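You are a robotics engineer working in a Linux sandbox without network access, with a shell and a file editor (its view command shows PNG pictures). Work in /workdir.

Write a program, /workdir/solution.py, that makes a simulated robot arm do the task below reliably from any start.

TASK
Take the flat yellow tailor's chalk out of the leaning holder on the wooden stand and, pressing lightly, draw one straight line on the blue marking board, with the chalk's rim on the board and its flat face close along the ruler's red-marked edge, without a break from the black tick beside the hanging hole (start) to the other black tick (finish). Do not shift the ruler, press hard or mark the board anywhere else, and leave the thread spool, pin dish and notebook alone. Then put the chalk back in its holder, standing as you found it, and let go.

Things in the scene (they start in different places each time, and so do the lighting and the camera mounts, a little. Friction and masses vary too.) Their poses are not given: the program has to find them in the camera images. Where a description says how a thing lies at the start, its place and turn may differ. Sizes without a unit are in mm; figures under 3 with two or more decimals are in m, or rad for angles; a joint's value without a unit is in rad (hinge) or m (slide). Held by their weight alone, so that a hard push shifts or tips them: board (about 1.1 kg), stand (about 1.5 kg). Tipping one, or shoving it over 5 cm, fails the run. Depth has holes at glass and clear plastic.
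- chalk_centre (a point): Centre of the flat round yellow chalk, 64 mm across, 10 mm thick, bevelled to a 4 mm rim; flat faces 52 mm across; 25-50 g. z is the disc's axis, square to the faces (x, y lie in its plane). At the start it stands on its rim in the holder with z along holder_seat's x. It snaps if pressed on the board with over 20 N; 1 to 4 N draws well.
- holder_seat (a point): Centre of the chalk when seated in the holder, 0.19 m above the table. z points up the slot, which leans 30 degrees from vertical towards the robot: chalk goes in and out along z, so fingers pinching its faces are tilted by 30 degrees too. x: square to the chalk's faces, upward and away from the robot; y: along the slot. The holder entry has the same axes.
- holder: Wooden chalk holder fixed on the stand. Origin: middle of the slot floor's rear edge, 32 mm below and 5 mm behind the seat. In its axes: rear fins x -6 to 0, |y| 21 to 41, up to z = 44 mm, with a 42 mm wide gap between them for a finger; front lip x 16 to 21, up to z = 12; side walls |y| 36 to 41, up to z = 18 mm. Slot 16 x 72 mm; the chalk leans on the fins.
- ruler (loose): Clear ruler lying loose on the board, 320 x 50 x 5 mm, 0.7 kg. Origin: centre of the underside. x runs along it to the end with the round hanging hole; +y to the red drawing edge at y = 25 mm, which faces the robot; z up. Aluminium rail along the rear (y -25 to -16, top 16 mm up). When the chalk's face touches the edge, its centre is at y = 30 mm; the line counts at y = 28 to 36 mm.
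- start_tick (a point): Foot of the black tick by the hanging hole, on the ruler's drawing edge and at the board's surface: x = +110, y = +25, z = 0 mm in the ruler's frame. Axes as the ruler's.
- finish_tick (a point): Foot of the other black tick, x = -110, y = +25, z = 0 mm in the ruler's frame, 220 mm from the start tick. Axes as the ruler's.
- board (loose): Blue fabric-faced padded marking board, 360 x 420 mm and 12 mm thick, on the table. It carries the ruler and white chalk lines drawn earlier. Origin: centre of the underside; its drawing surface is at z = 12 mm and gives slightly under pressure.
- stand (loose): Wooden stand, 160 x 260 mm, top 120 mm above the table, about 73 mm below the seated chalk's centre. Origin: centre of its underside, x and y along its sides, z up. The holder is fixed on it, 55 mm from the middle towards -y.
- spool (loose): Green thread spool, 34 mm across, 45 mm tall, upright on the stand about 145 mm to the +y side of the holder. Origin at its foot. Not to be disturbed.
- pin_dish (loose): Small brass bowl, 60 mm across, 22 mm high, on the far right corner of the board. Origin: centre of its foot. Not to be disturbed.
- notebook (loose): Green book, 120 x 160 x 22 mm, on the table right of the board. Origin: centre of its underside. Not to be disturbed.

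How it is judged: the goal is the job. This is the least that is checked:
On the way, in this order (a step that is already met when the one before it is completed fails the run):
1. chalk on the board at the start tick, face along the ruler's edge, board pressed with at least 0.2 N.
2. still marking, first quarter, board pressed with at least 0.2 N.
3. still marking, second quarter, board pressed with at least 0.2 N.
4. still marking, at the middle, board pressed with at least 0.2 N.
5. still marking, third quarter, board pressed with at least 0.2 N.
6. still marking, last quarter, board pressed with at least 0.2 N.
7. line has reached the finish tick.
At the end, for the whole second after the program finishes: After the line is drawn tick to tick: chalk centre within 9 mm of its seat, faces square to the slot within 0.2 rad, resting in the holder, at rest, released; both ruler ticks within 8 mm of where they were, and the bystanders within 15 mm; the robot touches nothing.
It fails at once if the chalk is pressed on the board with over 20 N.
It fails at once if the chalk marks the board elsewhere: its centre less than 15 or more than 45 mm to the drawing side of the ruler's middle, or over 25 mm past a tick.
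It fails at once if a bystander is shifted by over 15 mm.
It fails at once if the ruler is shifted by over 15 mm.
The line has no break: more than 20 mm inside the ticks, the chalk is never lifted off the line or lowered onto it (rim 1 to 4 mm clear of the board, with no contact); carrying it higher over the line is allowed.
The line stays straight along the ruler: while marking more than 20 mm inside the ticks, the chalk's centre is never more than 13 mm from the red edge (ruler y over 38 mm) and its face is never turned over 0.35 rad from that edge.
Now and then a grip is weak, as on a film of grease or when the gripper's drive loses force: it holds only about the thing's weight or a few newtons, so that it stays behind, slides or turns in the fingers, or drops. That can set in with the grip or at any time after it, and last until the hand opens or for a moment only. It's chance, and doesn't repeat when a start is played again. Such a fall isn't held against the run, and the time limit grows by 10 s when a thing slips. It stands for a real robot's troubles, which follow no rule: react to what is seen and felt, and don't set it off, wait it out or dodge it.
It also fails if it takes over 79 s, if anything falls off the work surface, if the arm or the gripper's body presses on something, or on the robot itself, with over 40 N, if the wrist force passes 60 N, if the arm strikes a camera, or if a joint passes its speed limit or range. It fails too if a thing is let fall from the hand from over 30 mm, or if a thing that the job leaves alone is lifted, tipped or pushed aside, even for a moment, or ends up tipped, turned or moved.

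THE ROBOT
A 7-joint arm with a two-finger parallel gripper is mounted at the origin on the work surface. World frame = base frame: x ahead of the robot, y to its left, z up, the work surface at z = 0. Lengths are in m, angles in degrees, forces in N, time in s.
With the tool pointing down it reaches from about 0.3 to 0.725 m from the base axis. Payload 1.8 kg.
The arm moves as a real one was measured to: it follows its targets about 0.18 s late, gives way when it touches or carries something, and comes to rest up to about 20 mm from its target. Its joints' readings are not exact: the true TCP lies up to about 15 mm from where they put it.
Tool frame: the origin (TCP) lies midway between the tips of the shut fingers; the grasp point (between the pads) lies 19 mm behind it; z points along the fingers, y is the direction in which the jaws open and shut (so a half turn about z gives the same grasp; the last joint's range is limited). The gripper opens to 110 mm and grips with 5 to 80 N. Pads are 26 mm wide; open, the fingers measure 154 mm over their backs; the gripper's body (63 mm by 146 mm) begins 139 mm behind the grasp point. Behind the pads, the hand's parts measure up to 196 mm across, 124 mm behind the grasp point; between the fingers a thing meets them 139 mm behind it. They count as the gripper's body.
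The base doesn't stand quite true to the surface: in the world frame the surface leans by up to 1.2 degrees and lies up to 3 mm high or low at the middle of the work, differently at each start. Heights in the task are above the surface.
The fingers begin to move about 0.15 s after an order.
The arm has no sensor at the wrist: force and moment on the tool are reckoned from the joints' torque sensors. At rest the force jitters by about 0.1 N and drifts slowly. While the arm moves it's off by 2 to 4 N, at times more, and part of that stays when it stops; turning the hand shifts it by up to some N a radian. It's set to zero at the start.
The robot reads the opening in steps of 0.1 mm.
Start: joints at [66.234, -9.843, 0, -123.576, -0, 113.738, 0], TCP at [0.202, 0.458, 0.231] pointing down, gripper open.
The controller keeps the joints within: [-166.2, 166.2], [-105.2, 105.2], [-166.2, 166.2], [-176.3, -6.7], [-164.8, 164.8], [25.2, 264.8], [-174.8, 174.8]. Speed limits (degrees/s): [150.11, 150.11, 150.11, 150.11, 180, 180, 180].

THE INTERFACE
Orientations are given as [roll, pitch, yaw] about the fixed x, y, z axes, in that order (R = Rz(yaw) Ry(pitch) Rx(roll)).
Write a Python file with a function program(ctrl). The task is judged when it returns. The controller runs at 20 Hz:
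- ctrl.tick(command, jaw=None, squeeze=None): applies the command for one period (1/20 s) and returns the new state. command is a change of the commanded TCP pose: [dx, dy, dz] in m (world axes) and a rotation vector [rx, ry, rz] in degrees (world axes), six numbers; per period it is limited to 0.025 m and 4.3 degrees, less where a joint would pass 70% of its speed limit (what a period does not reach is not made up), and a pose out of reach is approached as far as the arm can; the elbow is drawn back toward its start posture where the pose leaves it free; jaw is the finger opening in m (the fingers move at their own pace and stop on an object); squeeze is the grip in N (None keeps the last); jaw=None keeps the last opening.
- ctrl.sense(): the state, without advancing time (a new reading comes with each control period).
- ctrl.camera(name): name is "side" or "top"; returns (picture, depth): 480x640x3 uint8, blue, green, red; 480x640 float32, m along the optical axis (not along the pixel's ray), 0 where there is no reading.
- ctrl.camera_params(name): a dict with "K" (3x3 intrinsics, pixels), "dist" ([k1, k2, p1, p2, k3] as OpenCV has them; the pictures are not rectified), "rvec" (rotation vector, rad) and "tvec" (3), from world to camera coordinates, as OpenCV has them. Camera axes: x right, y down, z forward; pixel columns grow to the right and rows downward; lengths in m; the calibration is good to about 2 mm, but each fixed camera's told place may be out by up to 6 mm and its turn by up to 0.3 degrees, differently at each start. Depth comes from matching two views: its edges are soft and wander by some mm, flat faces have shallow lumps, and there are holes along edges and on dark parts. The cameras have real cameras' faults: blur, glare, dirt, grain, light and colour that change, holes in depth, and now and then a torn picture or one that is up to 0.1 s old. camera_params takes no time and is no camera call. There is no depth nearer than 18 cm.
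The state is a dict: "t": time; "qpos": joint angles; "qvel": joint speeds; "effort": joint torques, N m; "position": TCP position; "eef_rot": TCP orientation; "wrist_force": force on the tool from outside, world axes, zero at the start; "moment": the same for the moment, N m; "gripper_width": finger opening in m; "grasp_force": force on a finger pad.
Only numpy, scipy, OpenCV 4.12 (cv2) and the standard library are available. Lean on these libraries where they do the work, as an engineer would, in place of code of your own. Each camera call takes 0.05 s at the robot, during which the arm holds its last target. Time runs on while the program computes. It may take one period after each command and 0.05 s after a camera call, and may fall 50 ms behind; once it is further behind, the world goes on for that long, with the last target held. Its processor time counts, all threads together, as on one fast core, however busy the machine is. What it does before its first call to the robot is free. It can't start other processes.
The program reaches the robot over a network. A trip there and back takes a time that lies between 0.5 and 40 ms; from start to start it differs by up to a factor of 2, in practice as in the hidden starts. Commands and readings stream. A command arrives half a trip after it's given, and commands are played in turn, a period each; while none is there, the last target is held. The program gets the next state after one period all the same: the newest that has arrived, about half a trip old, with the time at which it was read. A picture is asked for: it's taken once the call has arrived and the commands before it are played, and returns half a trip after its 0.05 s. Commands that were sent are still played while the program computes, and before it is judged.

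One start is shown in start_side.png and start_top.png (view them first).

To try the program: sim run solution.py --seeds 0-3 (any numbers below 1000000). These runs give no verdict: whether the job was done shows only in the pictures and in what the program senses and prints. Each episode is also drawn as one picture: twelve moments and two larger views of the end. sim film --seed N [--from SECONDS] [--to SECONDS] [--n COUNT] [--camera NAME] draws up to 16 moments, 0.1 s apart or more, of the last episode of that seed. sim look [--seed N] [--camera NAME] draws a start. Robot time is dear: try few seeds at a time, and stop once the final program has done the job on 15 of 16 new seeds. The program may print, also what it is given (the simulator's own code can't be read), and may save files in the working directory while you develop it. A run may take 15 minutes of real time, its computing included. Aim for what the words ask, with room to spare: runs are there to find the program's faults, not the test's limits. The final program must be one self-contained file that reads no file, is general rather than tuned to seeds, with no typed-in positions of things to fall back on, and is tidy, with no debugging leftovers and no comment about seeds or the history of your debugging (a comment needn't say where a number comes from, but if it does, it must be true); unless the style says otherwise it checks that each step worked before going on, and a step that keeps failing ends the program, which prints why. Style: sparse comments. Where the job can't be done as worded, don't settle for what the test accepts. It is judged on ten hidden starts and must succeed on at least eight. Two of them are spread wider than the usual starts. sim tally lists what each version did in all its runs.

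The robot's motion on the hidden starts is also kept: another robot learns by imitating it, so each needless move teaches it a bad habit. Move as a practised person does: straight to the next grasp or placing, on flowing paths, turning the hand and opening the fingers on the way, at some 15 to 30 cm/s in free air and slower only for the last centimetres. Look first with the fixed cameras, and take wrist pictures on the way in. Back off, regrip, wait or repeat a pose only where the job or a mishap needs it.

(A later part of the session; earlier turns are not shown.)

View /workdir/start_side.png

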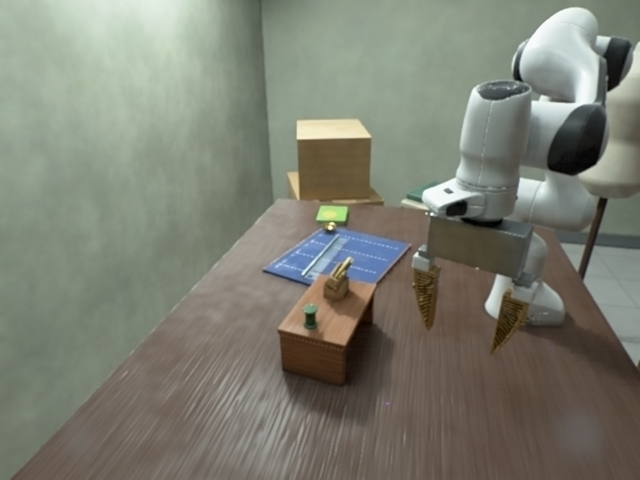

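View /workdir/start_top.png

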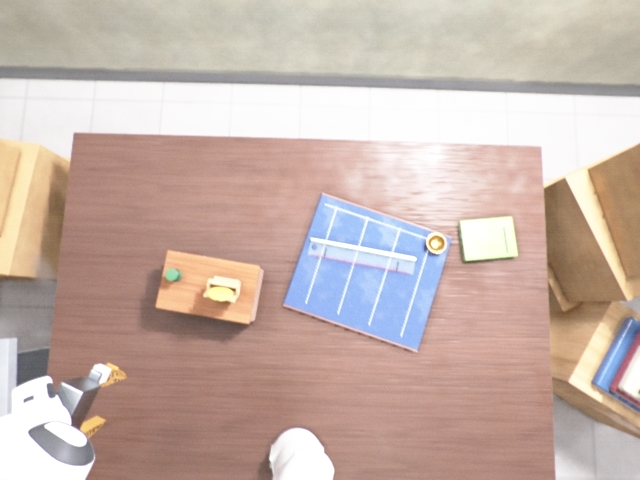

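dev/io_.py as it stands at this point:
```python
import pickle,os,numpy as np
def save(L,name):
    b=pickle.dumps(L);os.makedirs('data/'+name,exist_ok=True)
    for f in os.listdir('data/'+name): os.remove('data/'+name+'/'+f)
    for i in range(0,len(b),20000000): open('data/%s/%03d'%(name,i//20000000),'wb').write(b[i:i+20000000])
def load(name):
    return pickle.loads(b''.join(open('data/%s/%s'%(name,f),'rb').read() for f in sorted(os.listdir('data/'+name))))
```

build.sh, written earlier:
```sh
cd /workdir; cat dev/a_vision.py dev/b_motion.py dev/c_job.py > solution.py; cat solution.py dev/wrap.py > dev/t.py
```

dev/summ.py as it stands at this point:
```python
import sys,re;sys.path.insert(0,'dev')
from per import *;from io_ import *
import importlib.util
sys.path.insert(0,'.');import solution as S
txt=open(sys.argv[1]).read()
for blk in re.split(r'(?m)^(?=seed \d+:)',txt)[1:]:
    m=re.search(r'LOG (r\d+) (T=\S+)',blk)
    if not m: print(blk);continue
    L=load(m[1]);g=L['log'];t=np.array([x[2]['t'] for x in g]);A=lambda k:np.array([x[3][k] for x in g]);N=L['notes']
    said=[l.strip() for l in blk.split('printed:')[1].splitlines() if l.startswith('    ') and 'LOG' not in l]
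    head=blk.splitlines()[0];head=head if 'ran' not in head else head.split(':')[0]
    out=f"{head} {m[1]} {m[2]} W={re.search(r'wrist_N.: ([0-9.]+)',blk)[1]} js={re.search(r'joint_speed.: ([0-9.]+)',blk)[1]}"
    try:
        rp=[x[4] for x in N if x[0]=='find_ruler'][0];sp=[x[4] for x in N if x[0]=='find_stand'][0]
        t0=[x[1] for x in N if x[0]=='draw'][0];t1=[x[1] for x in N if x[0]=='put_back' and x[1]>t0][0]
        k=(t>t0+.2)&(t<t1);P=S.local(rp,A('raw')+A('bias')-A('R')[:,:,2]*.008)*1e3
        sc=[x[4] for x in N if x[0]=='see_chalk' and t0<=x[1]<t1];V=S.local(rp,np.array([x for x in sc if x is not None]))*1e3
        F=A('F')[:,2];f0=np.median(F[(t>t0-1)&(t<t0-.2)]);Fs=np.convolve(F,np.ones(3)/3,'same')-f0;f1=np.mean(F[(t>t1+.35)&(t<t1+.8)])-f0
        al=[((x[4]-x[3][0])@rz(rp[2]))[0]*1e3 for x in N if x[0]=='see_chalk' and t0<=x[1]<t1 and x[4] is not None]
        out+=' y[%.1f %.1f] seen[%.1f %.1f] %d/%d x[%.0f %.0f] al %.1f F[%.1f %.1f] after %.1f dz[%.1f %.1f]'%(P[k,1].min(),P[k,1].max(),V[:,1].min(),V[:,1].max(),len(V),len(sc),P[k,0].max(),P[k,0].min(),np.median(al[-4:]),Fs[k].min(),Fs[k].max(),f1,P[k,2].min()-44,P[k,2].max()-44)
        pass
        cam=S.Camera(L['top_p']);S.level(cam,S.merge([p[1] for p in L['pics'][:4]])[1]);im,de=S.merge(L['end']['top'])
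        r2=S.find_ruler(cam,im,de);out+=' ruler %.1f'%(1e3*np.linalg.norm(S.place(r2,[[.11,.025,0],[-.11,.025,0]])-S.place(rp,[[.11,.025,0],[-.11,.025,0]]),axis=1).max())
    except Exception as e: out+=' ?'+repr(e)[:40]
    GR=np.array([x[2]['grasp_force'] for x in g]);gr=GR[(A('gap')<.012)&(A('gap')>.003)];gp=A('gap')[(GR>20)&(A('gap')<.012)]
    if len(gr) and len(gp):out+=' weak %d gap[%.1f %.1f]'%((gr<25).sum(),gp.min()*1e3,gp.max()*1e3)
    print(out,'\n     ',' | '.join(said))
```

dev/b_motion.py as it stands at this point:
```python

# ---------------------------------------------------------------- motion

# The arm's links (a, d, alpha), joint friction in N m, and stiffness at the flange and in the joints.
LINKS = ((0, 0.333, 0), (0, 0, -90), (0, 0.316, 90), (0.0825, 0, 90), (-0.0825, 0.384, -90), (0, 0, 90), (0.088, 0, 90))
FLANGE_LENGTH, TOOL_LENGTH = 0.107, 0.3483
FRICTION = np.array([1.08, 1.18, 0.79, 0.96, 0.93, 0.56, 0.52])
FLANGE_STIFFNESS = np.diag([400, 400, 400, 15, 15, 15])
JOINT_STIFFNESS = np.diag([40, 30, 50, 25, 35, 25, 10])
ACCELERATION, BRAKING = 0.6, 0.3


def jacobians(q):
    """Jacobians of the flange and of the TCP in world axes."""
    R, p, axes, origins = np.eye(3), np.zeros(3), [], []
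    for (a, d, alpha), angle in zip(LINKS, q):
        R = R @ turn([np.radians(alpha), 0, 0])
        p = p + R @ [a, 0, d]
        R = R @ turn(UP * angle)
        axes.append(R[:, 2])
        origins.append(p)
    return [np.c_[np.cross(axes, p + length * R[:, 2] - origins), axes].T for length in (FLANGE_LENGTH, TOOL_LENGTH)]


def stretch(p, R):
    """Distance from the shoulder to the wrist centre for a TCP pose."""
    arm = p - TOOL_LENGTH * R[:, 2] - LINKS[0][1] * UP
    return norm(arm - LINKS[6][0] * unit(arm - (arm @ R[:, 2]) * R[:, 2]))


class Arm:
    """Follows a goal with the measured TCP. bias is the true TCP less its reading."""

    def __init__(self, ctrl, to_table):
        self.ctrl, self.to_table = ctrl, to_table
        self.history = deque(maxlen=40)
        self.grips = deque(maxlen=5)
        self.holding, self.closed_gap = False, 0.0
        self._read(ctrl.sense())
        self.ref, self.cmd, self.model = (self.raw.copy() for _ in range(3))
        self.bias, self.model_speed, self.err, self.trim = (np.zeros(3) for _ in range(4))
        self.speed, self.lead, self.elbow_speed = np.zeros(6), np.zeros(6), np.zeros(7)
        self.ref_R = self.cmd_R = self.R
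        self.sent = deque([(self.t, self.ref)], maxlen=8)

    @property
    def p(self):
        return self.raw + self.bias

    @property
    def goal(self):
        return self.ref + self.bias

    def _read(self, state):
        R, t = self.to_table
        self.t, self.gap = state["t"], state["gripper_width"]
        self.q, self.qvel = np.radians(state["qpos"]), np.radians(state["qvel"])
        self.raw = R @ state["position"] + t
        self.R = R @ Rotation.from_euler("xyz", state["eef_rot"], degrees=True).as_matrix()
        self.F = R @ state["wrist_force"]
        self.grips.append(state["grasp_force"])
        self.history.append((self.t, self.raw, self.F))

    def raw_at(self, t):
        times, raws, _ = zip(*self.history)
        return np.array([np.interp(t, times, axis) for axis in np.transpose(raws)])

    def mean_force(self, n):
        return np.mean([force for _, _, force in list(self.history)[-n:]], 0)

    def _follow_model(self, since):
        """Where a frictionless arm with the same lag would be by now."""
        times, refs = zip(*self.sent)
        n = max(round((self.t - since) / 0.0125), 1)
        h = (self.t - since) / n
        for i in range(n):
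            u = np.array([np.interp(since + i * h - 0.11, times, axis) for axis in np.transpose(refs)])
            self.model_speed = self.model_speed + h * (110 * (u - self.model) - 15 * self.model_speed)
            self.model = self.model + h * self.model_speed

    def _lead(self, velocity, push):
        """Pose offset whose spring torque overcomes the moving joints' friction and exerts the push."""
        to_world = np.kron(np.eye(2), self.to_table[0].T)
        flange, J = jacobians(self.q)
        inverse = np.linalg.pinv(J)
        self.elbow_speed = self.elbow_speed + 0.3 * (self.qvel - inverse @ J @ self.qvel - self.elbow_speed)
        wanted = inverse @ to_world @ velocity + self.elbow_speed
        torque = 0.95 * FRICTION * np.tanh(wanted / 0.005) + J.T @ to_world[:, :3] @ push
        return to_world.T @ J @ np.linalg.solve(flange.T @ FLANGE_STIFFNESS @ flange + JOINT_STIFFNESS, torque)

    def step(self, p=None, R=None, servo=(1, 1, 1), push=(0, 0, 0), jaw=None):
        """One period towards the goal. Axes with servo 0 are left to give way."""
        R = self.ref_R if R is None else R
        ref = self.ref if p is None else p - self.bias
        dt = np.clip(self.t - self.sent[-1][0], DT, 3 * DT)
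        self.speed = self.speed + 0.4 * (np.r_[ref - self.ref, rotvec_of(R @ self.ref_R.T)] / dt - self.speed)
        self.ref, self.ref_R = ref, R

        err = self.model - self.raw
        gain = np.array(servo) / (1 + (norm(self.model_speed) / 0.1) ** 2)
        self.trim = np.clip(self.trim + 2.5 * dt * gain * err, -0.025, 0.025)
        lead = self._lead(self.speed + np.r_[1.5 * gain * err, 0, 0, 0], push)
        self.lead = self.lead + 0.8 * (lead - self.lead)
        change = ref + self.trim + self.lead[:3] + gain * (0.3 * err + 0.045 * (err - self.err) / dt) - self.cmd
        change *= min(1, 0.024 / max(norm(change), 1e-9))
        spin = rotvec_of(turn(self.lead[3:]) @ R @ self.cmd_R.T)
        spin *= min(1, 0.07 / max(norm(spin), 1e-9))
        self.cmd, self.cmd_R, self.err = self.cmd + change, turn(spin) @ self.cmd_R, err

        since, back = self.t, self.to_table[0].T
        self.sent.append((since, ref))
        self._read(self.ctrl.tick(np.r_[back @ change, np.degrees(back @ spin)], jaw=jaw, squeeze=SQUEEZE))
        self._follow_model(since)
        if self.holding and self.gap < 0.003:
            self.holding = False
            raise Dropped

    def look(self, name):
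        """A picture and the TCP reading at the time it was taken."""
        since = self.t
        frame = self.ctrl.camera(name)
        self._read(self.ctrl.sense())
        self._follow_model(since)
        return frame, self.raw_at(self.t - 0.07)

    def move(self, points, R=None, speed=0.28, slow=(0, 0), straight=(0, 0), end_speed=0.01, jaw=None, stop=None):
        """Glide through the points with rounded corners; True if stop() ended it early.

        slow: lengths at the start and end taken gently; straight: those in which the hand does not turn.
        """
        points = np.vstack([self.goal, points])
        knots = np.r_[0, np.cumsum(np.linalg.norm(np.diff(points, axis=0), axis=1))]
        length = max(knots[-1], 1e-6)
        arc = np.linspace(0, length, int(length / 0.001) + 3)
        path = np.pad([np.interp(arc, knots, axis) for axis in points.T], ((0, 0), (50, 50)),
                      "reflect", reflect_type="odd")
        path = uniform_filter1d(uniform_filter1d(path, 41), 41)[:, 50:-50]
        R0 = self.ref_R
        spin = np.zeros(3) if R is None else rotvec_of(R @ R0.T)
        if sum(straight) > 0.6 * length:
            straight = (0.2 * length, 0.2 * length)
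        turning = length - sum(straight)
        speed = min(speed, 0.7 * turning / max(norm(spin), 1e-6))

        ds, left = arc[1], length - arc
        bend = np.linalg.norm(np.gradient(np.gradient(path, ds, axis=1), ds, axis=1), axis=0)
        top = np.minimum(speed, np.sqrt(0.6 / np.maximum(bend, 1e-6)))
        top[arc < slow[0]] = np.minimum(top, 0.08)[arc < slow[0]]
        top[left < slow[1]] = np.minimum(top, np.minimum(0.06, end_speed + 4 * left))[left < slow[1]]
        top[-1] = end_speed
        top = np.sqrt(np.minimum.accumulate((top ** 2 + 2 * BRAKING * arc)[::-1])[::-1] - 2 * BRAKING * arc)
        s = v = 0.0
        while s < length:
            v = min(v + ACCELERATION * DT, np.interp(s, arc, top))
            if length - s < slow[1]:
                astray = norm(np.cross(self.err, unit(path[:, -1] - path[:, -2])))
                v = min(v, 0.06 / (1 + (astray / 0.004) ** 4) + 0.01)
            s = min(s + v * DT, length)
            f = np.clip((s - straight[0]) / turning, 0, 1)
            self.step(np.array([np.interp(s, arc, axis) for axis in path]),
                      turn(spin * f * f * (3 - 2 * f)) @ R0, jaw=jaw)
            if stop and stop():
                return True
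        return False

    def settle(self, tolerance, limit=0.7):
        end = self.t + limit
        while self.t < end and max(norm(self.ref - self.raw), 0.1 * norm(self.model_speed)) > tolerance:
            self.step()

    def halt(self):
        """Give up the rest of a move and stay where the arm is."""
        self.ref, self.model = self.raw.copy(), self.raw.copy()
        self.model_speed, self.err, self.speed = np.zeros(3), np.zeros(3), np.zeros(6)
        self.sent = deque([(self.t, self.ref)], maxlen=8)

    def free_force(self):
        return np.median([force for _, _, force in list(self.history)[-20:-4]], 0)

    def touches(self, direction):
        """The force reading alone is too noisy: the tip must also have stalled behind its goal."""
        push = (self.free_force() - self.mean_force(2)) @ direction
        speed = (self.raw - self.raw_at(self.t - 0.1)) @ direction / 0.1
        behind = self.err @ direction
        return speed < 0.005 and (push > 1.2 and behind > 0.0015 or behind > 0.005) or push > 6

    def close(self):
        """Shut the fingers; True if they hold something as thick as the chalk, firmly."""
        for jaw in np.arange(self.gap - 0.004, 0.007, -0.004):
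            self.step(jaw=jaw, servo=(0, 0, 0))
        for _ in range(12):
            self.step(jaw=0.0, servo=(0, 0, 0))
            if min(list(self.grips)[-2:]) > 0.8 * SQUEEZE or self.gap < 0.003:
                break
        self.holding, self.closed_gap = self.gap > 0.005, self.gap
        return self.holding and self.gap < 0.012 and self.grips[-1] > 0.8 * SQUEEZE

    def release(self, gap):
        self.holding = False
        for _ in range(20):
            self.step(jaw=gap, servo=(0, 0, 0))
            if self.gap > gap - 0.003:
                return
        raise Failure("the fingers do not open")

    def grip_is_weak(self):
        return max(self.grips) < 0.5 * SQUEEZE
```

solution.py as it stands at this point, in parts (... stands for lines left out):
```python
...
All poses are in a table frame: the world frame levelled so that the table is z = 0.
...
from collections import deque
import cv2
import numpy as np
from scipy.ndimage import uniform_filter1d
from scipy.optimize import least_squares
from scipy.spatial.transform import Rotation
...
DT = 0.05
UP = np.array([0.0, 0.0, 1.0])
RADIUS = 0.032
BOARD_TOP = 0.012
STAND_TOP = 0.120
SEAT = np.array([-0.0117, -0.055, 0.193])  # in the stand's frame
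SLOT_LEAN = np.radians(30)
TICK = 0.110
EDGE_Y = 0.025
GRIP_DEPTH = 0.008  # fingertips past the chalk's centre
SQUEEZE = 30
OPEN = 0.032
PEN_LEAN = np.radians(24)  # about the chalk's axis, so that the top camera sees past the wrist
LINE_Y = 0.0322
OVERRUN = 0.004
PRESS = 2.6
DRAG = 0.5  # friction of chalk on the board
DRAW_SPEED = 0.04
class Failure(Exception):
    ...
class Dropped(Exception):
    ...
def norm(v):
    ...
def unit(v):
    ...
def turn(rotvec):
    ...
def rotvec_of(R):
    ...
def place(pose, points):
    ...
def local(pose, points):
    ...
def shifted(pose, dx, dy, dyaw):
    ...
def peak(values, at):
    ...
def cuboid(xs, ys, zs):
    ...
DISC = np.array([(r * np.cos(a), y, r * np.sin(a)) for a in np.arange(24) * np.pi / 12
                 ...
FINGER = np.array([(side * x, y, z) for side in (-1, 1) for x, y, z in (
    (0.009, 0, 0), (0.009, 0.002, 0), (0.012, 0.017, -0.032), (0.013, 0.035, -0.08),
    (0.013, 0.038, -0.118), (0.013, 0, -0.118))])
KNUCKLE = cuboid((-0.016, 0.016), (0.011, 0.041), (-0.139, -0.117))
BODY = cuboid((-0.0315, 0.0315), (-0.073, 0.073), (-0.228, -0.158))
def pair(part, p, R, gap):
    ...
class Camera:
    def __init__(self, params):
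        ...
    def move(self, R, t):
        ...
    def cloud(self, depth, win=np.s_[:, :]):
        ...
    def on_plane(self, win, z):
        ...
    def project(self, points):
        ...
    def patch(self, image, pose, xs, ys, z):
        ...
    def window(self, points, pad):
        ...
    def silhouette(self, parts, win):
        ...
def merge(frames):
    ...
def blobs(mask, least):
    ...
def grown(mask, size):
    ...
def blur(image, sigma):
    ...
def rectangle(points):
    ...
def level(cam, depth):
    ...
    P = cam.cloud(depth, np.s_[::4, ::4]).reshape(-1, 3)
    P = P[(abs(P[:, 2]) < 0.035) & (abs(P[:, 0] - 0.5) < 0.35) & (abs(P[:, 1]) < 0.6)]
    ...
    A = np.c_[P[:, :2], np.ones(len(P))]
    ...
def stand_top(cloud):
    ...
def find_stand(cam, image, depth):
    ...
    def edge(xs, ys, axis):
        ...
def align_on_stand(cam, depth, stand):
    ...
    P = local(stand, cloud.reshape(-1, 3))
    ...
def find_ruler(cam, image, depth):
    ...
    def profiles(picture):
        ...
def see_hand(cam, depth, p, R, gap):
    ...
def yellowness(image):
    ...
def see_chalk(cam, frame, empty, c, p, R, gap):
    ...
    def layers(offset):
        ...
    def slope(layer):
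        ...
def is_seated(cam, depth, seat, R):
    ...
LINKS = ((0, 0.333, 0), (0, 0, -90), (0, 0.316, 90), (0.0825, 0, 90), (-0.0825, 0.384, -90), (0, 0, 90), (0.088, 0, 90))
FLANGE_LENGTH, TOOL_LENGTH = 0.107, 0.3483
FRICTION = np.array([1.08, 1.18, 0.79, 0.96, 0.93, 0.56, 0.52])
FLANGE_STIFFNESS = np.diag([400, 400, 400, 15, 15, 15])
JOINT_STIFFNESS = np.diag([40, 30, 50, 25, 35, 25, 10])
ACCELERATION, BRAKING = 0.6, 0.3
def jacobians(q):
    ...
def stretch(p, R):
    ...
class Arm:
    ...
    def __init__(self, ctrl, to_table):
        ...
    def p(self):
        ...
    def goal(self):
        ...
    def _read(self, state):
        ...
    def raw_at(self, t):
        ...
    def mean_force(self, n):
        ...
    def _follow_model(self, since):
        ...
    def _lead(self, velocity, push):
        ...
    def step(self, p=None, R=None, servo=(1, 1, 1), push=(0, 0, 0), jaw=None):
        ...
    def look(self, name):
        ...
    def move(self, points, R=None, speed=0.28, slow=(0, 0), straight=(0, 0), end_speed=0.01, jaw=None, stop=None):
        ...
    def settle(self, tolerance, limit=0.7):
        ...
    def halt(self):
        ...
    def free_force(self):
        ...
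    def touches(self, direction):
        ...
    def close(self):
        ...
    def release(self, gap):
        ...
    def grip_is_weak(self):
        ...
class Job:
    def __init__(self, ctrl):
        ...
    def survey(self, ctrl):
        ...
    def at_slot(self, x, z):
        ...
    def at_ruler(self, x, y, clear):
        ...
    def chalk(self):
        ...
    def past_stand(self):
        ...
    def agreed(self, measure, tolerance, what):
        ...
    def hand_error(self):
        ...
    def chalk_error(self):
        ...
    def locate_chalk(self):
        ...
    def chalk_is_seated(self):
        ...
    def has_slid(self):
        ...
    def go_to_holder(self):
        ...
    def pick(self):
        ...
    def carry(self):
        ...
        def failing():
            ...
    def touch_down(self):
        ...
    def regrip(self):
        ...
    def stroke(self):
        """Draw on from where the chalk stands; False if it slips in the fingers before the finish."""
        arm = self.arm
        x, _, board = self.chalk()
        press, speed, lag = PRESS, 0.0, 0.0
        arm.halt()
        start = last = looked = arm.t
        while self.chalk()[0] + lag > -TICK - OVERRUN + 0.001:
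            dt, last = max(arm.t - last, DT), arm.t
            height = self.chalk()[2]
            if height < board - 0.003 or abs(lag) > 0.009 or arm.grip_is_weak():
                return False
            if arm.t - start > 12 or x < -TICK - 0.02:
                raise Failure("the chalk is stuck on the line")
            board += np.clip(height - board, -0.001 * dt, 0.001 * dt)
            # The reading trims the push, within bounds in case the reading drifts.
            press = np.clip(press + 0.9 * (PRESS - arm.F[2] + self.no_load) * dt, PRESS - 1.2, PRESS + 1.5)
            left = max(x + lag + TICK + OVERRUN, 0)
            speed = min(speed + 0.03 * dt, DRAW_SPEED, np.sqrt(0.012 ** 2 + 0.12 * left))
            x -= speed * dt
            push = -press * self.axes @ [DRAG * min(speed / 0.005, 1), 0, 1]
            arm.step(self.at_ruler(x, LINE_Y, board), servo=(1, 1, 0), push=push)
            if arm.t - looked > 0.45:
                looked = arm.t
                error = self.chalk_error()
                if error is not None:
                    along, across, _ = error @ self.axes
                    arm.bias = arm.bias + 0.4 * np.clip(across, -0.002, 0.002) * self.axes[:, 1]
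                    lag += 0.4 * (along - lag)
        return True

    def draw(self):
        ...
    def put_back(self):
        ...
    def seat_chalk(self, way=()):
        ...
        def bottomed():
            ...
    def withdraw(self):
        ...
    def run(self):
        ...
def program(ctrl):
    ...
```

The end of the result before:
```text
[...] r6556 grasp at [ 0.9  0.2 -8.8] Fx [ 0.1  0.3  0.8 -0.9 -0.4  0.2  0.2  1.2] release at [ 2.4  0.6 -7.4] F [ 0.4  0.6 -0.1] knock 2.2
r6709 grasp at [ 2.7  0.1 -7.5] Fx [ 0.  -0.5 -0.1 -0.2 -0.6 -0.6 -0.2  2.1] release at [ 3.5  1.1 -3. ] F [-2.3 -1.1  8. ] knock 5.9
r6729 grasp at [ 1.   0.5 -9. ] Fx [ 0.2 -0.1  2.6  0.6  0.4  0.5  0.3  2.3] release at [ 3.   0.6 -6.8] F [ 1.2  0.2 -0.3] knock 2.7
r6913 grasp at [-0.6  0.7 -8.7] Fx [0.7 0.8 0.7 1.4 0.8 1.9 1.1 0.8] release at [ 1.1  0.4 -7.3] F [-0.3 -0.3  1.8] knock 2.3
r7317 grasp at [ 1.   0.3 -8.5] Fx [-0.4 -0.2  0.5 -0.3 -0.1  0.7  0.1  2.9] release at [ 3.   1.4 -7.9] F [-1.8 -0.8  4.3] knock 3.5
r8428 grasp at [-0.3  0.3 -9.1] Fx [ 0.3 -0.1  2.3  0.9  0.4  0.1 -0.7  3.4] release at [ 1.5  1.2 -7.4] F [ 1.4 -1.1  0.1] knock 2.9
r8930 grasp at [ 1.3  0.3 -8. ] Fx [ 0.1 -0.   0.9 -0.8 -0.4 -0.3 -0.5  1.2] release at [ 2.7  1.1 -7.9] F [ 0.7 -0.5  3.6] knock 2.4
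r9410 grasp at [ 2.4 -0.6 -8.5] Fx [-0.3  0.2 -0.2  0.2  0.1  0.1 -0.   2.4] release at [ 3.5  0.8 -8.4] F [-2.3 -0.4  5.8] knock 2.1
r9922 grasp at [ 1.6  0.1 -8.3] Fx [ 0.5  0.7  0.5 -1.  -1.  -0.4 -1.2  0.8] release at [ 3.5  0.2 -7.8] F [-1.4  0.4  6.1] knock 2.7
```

```bash
cd /workdir; sed -i 's/            v = min(v + ACCELERATION \* DT, np.interp(s, arc, top))/            v = min(v + ACCELERATION * DT * (0.5 if s < slow[0] else 1), np.interp(s, arc, top))/' dev/b_motion.py; sh dev/build.sh
python3 - <<'E'
s=open('dev/t.py').read()
s=s.replace("arm.step(self.at_ruler(x, LINE_Y, board), servo=(1, 1, 0), push=push)","arm.step(self.at_ruler(x, LINE_Y if x>.07 else .0295, board), servo=(1, 1, 0) if x>.07 else (0,0,0), push=push-self.axes[:,1]*(x<.07)*1.3)").replace("arm.bias = arm.bias + 0.4 *","arm.bias = arm.bias + (x>.07)*0.4 *")
open('dev/t2.py','w').write(s)
E
sim run dev/t2.py --seeds 23,15,11,18,2,31,0,5 > dev/o.txt; python3 dev/summ.py dev/o.txt
cat > dev/v13.py <<'E'
import sys,re;sys.path[:0]=['dev','.']
from io_ import *;import cv2,solution as S
np.set_printoptions(precision=1,suppress=True,linewidth=190)
def mk(pw,wr):
    def f(im):
        im=im.astype(np.float32);b=im[...,0];w=im[...,1]*(1-wr)+im[...,2]*wr
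        return (w-b)/(w+b+10)**pw/300**(1-pw)
    return f
for n in re.findall(r'LOG (r\d+)',open('dev/o.txt').read()):
    L=load(n);cam=S.Camera(L['top_p']);im,de=S.merge([p[1] for p in L['pics'][:4]]);S.level(cam,de);N=L['notes'];rp=[x[4] for x in N if x[0]=='find_ruler'][0]
    X=[x for x in N if x[0]=='see_chalk' and -.1<S.local(rp,x[3][0])[0]<.04];print(n,'kin',np.array([S.local(rp,x[3][0])[1]*1e3 for x in X]),end='  ')
    for pw in(1,.5,0):
      for wr in(0,.5):
        S.yellowness=mk(pw,wr);o=[S.see_chalk(cam,L['pics'][x[2]-1][1],im,*x[3]) for x in X];y=[S.local(rp,r)[1]*1e3 for r in o if r is not None]
        print('| %.1f~%.1f %d'%(np.mean(y),np.std(y),len(y)) if y else '| none',end=' ')
    print()
E
python3 dev/v13.py
```

```text
seed 23 r5929 T=22.9 W=5.63 js=0.37 y[28.1 34.1] seen[28.2 36.1] 14/14 x[115 -114] al 2.3 F[1.1 4.0] after -1.2 dz[-0.3 0.5] ruler 0.6 weak 1 gap[8.5 11.2] 
      early -2.9 lean 24 | done: the line is drawn and the chalk is back in its holder
seed 15 r2736 T=22.7 W=4.71 js=0.35 y[27.1 33.3] seen[27.3 33.5] 14/14 x[114 -111] al 0.5 F[1.2 4.1] after -1.5 dz[-1.3 -0.1] ruler 0.2 weak 1 gap[8.3 11.0] 
      early -3.7 lean 24 | done: the line is drawn and the chalk is back in its holder
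seed 11 r9922 T=22.9 W=5.97 js=0.23 y[29.2 32.4] seen[28.4 32.7] 11/14 x[114 -114] al 3.0 F[0.3 4.6] after -2.0 dz[-0.1 0.5] ruler 3.1 weak 1 gap[8.5 10.6] 
      early -5.9 lean 24 | done: the line is drawn and the chalk is back in its holder
seed 18 r0723 T=22.8 W=4.37 js=0.27 y[29.4 32.7] seen[30.5 33.3] 7/14 x[114 -108] al -3.6 F[1.0 5.5] after -1.1 dz[-0.3 0.8] ruler 0.9 weak 1 gap[8.4 10.6] 
      early -4.5 lean 24 | done: the line is drawn and the chalk is back in its holder
seed 2 r6913 T=23.1 W=4.31 js=0.21 y[27.8 32.7] seen[26.2 33.8] 13/14 x[114 -113] al 0.8 F[-0.3 4.9] after -1.3 dz[-0.3 1.0] ruler 0.9 weak 1 gap[8.4 11.2] 
      early -4.1 lean 24 | done: the line is drawn and the chalk is back in its holder
seed 31 r4395 T=23.0 W=4.62 js=0.51 y[28.7 33.3] seen[27.0 33.4] 12/13 x[114 -109] al -1.9 F[1.2 3.6] after -1.3 dz[-0.2 0.1] ruler 0.3 weak 1 gap[8.5 11.0] 
      early -3.6 lean 18 | done: the line is drawn and the chalk is back in its holder
seed 0 r8428 T=22.6 W=4.76 js=0.27 y[27.5 33.4] seen[27.6 33.1] 14/14 x[114 -114] al 1.6 F[-0.9 4.9] after -1.1 dz[-0.3 1.6] ruler 1.8 weak 1 gap[8.3 11.2] 
      early -5.2 lean 24 | done: the line is drawn and the chalk is back in its holder
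seed 5 r3160 T=22.4 W=4.6 js=0.31 y[27.0 32.6] seen[26.8 33.3] 14/14 x[114 -117] al 4.6 F[0.3 5.6] after -1.8 dz[-0.3 0.8] ruler 0.4 weak 1 gap[8.4 10.6] 
      early -1.4 lean 24 | done: the line is drawn and the chalk is back in its holder
r5929 kin [28.2 28.3 28.4 28.4 28.4 28.4 28.4 28.7]  | 28.2~0.3 8 | 28.6~0.4 8 | 27.0~0.4 8 | 27.5~0.4 8 | 26.3~0.4 8 | 26.8~0.4 8 
r2736 kin [27.4 27.5 27.6 27.8 28.  28.1 28.3 28.4]  | 27.5~0.3 8 | 27.9~0.4 8 | 26.6~0.4 8 | 27.0~0.3 8 | 25.9~0.3 8 | 26.5~0.3 8 
r9922 kin [29.3 29.3 29.4 30.  30.4 30.6 30.9 30.4]  | 28.3~0.5 4 | 29.7~0.8 6 | 28.4~0.7 4 | 29.6~0.9 6 | 28.3~0.7 4 | 29.6~0.9 6 
r0723 kin [29.7 29.9 30.1 30.3 30.5 30.7 30.9 30.9]  | 30.3~0.3 4 | 31.2~0.6 4 | 30.2~1.1 6 | 30.5~1.0 6 | 30.2~0.9 6 | 30.4~0.9 6 
r6913 kin [28.2 28.3 28.5 28.7 28.8 29.  28.9 28.3]  | 28.0~1.1 8 | 28.2~1.1 7 | 27.5~0.9 8 | 27.8~1.0 8 | 27.0~0.9 8 | 27.2~0.9 8 
r4395 kin [28.9 28.9 29.  29.1 29.1 29.2 29.3 29.4]  | 28.3~0.3 6 | 28.3~0.6 7 | 28.0~0.2 6 | 28.0~0.5 7 | 27.7~0.3 6 | 27.8~0.4 7 
r8428 kin [27.9 28.  28.1 28.3 28.4 28.6 28.7 28.9]  | 28.0~0.4 8 | 28.3~0.4 8 | 27.8~0.3 8 | 28.1~0.4 8 | 27.6~0.3 8 | 27.9~0.3 8 
r3160 kin [27.1 27.2 27.3 27.4 27.4 27.5 27.5 27.5]  | 27.3~0.4 8 | 27.9~0.5 8 | 27.3~0.4 8 | 27.7~0.5 8 | 27.2~0.4 8 | 27.5~0.5 8
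```

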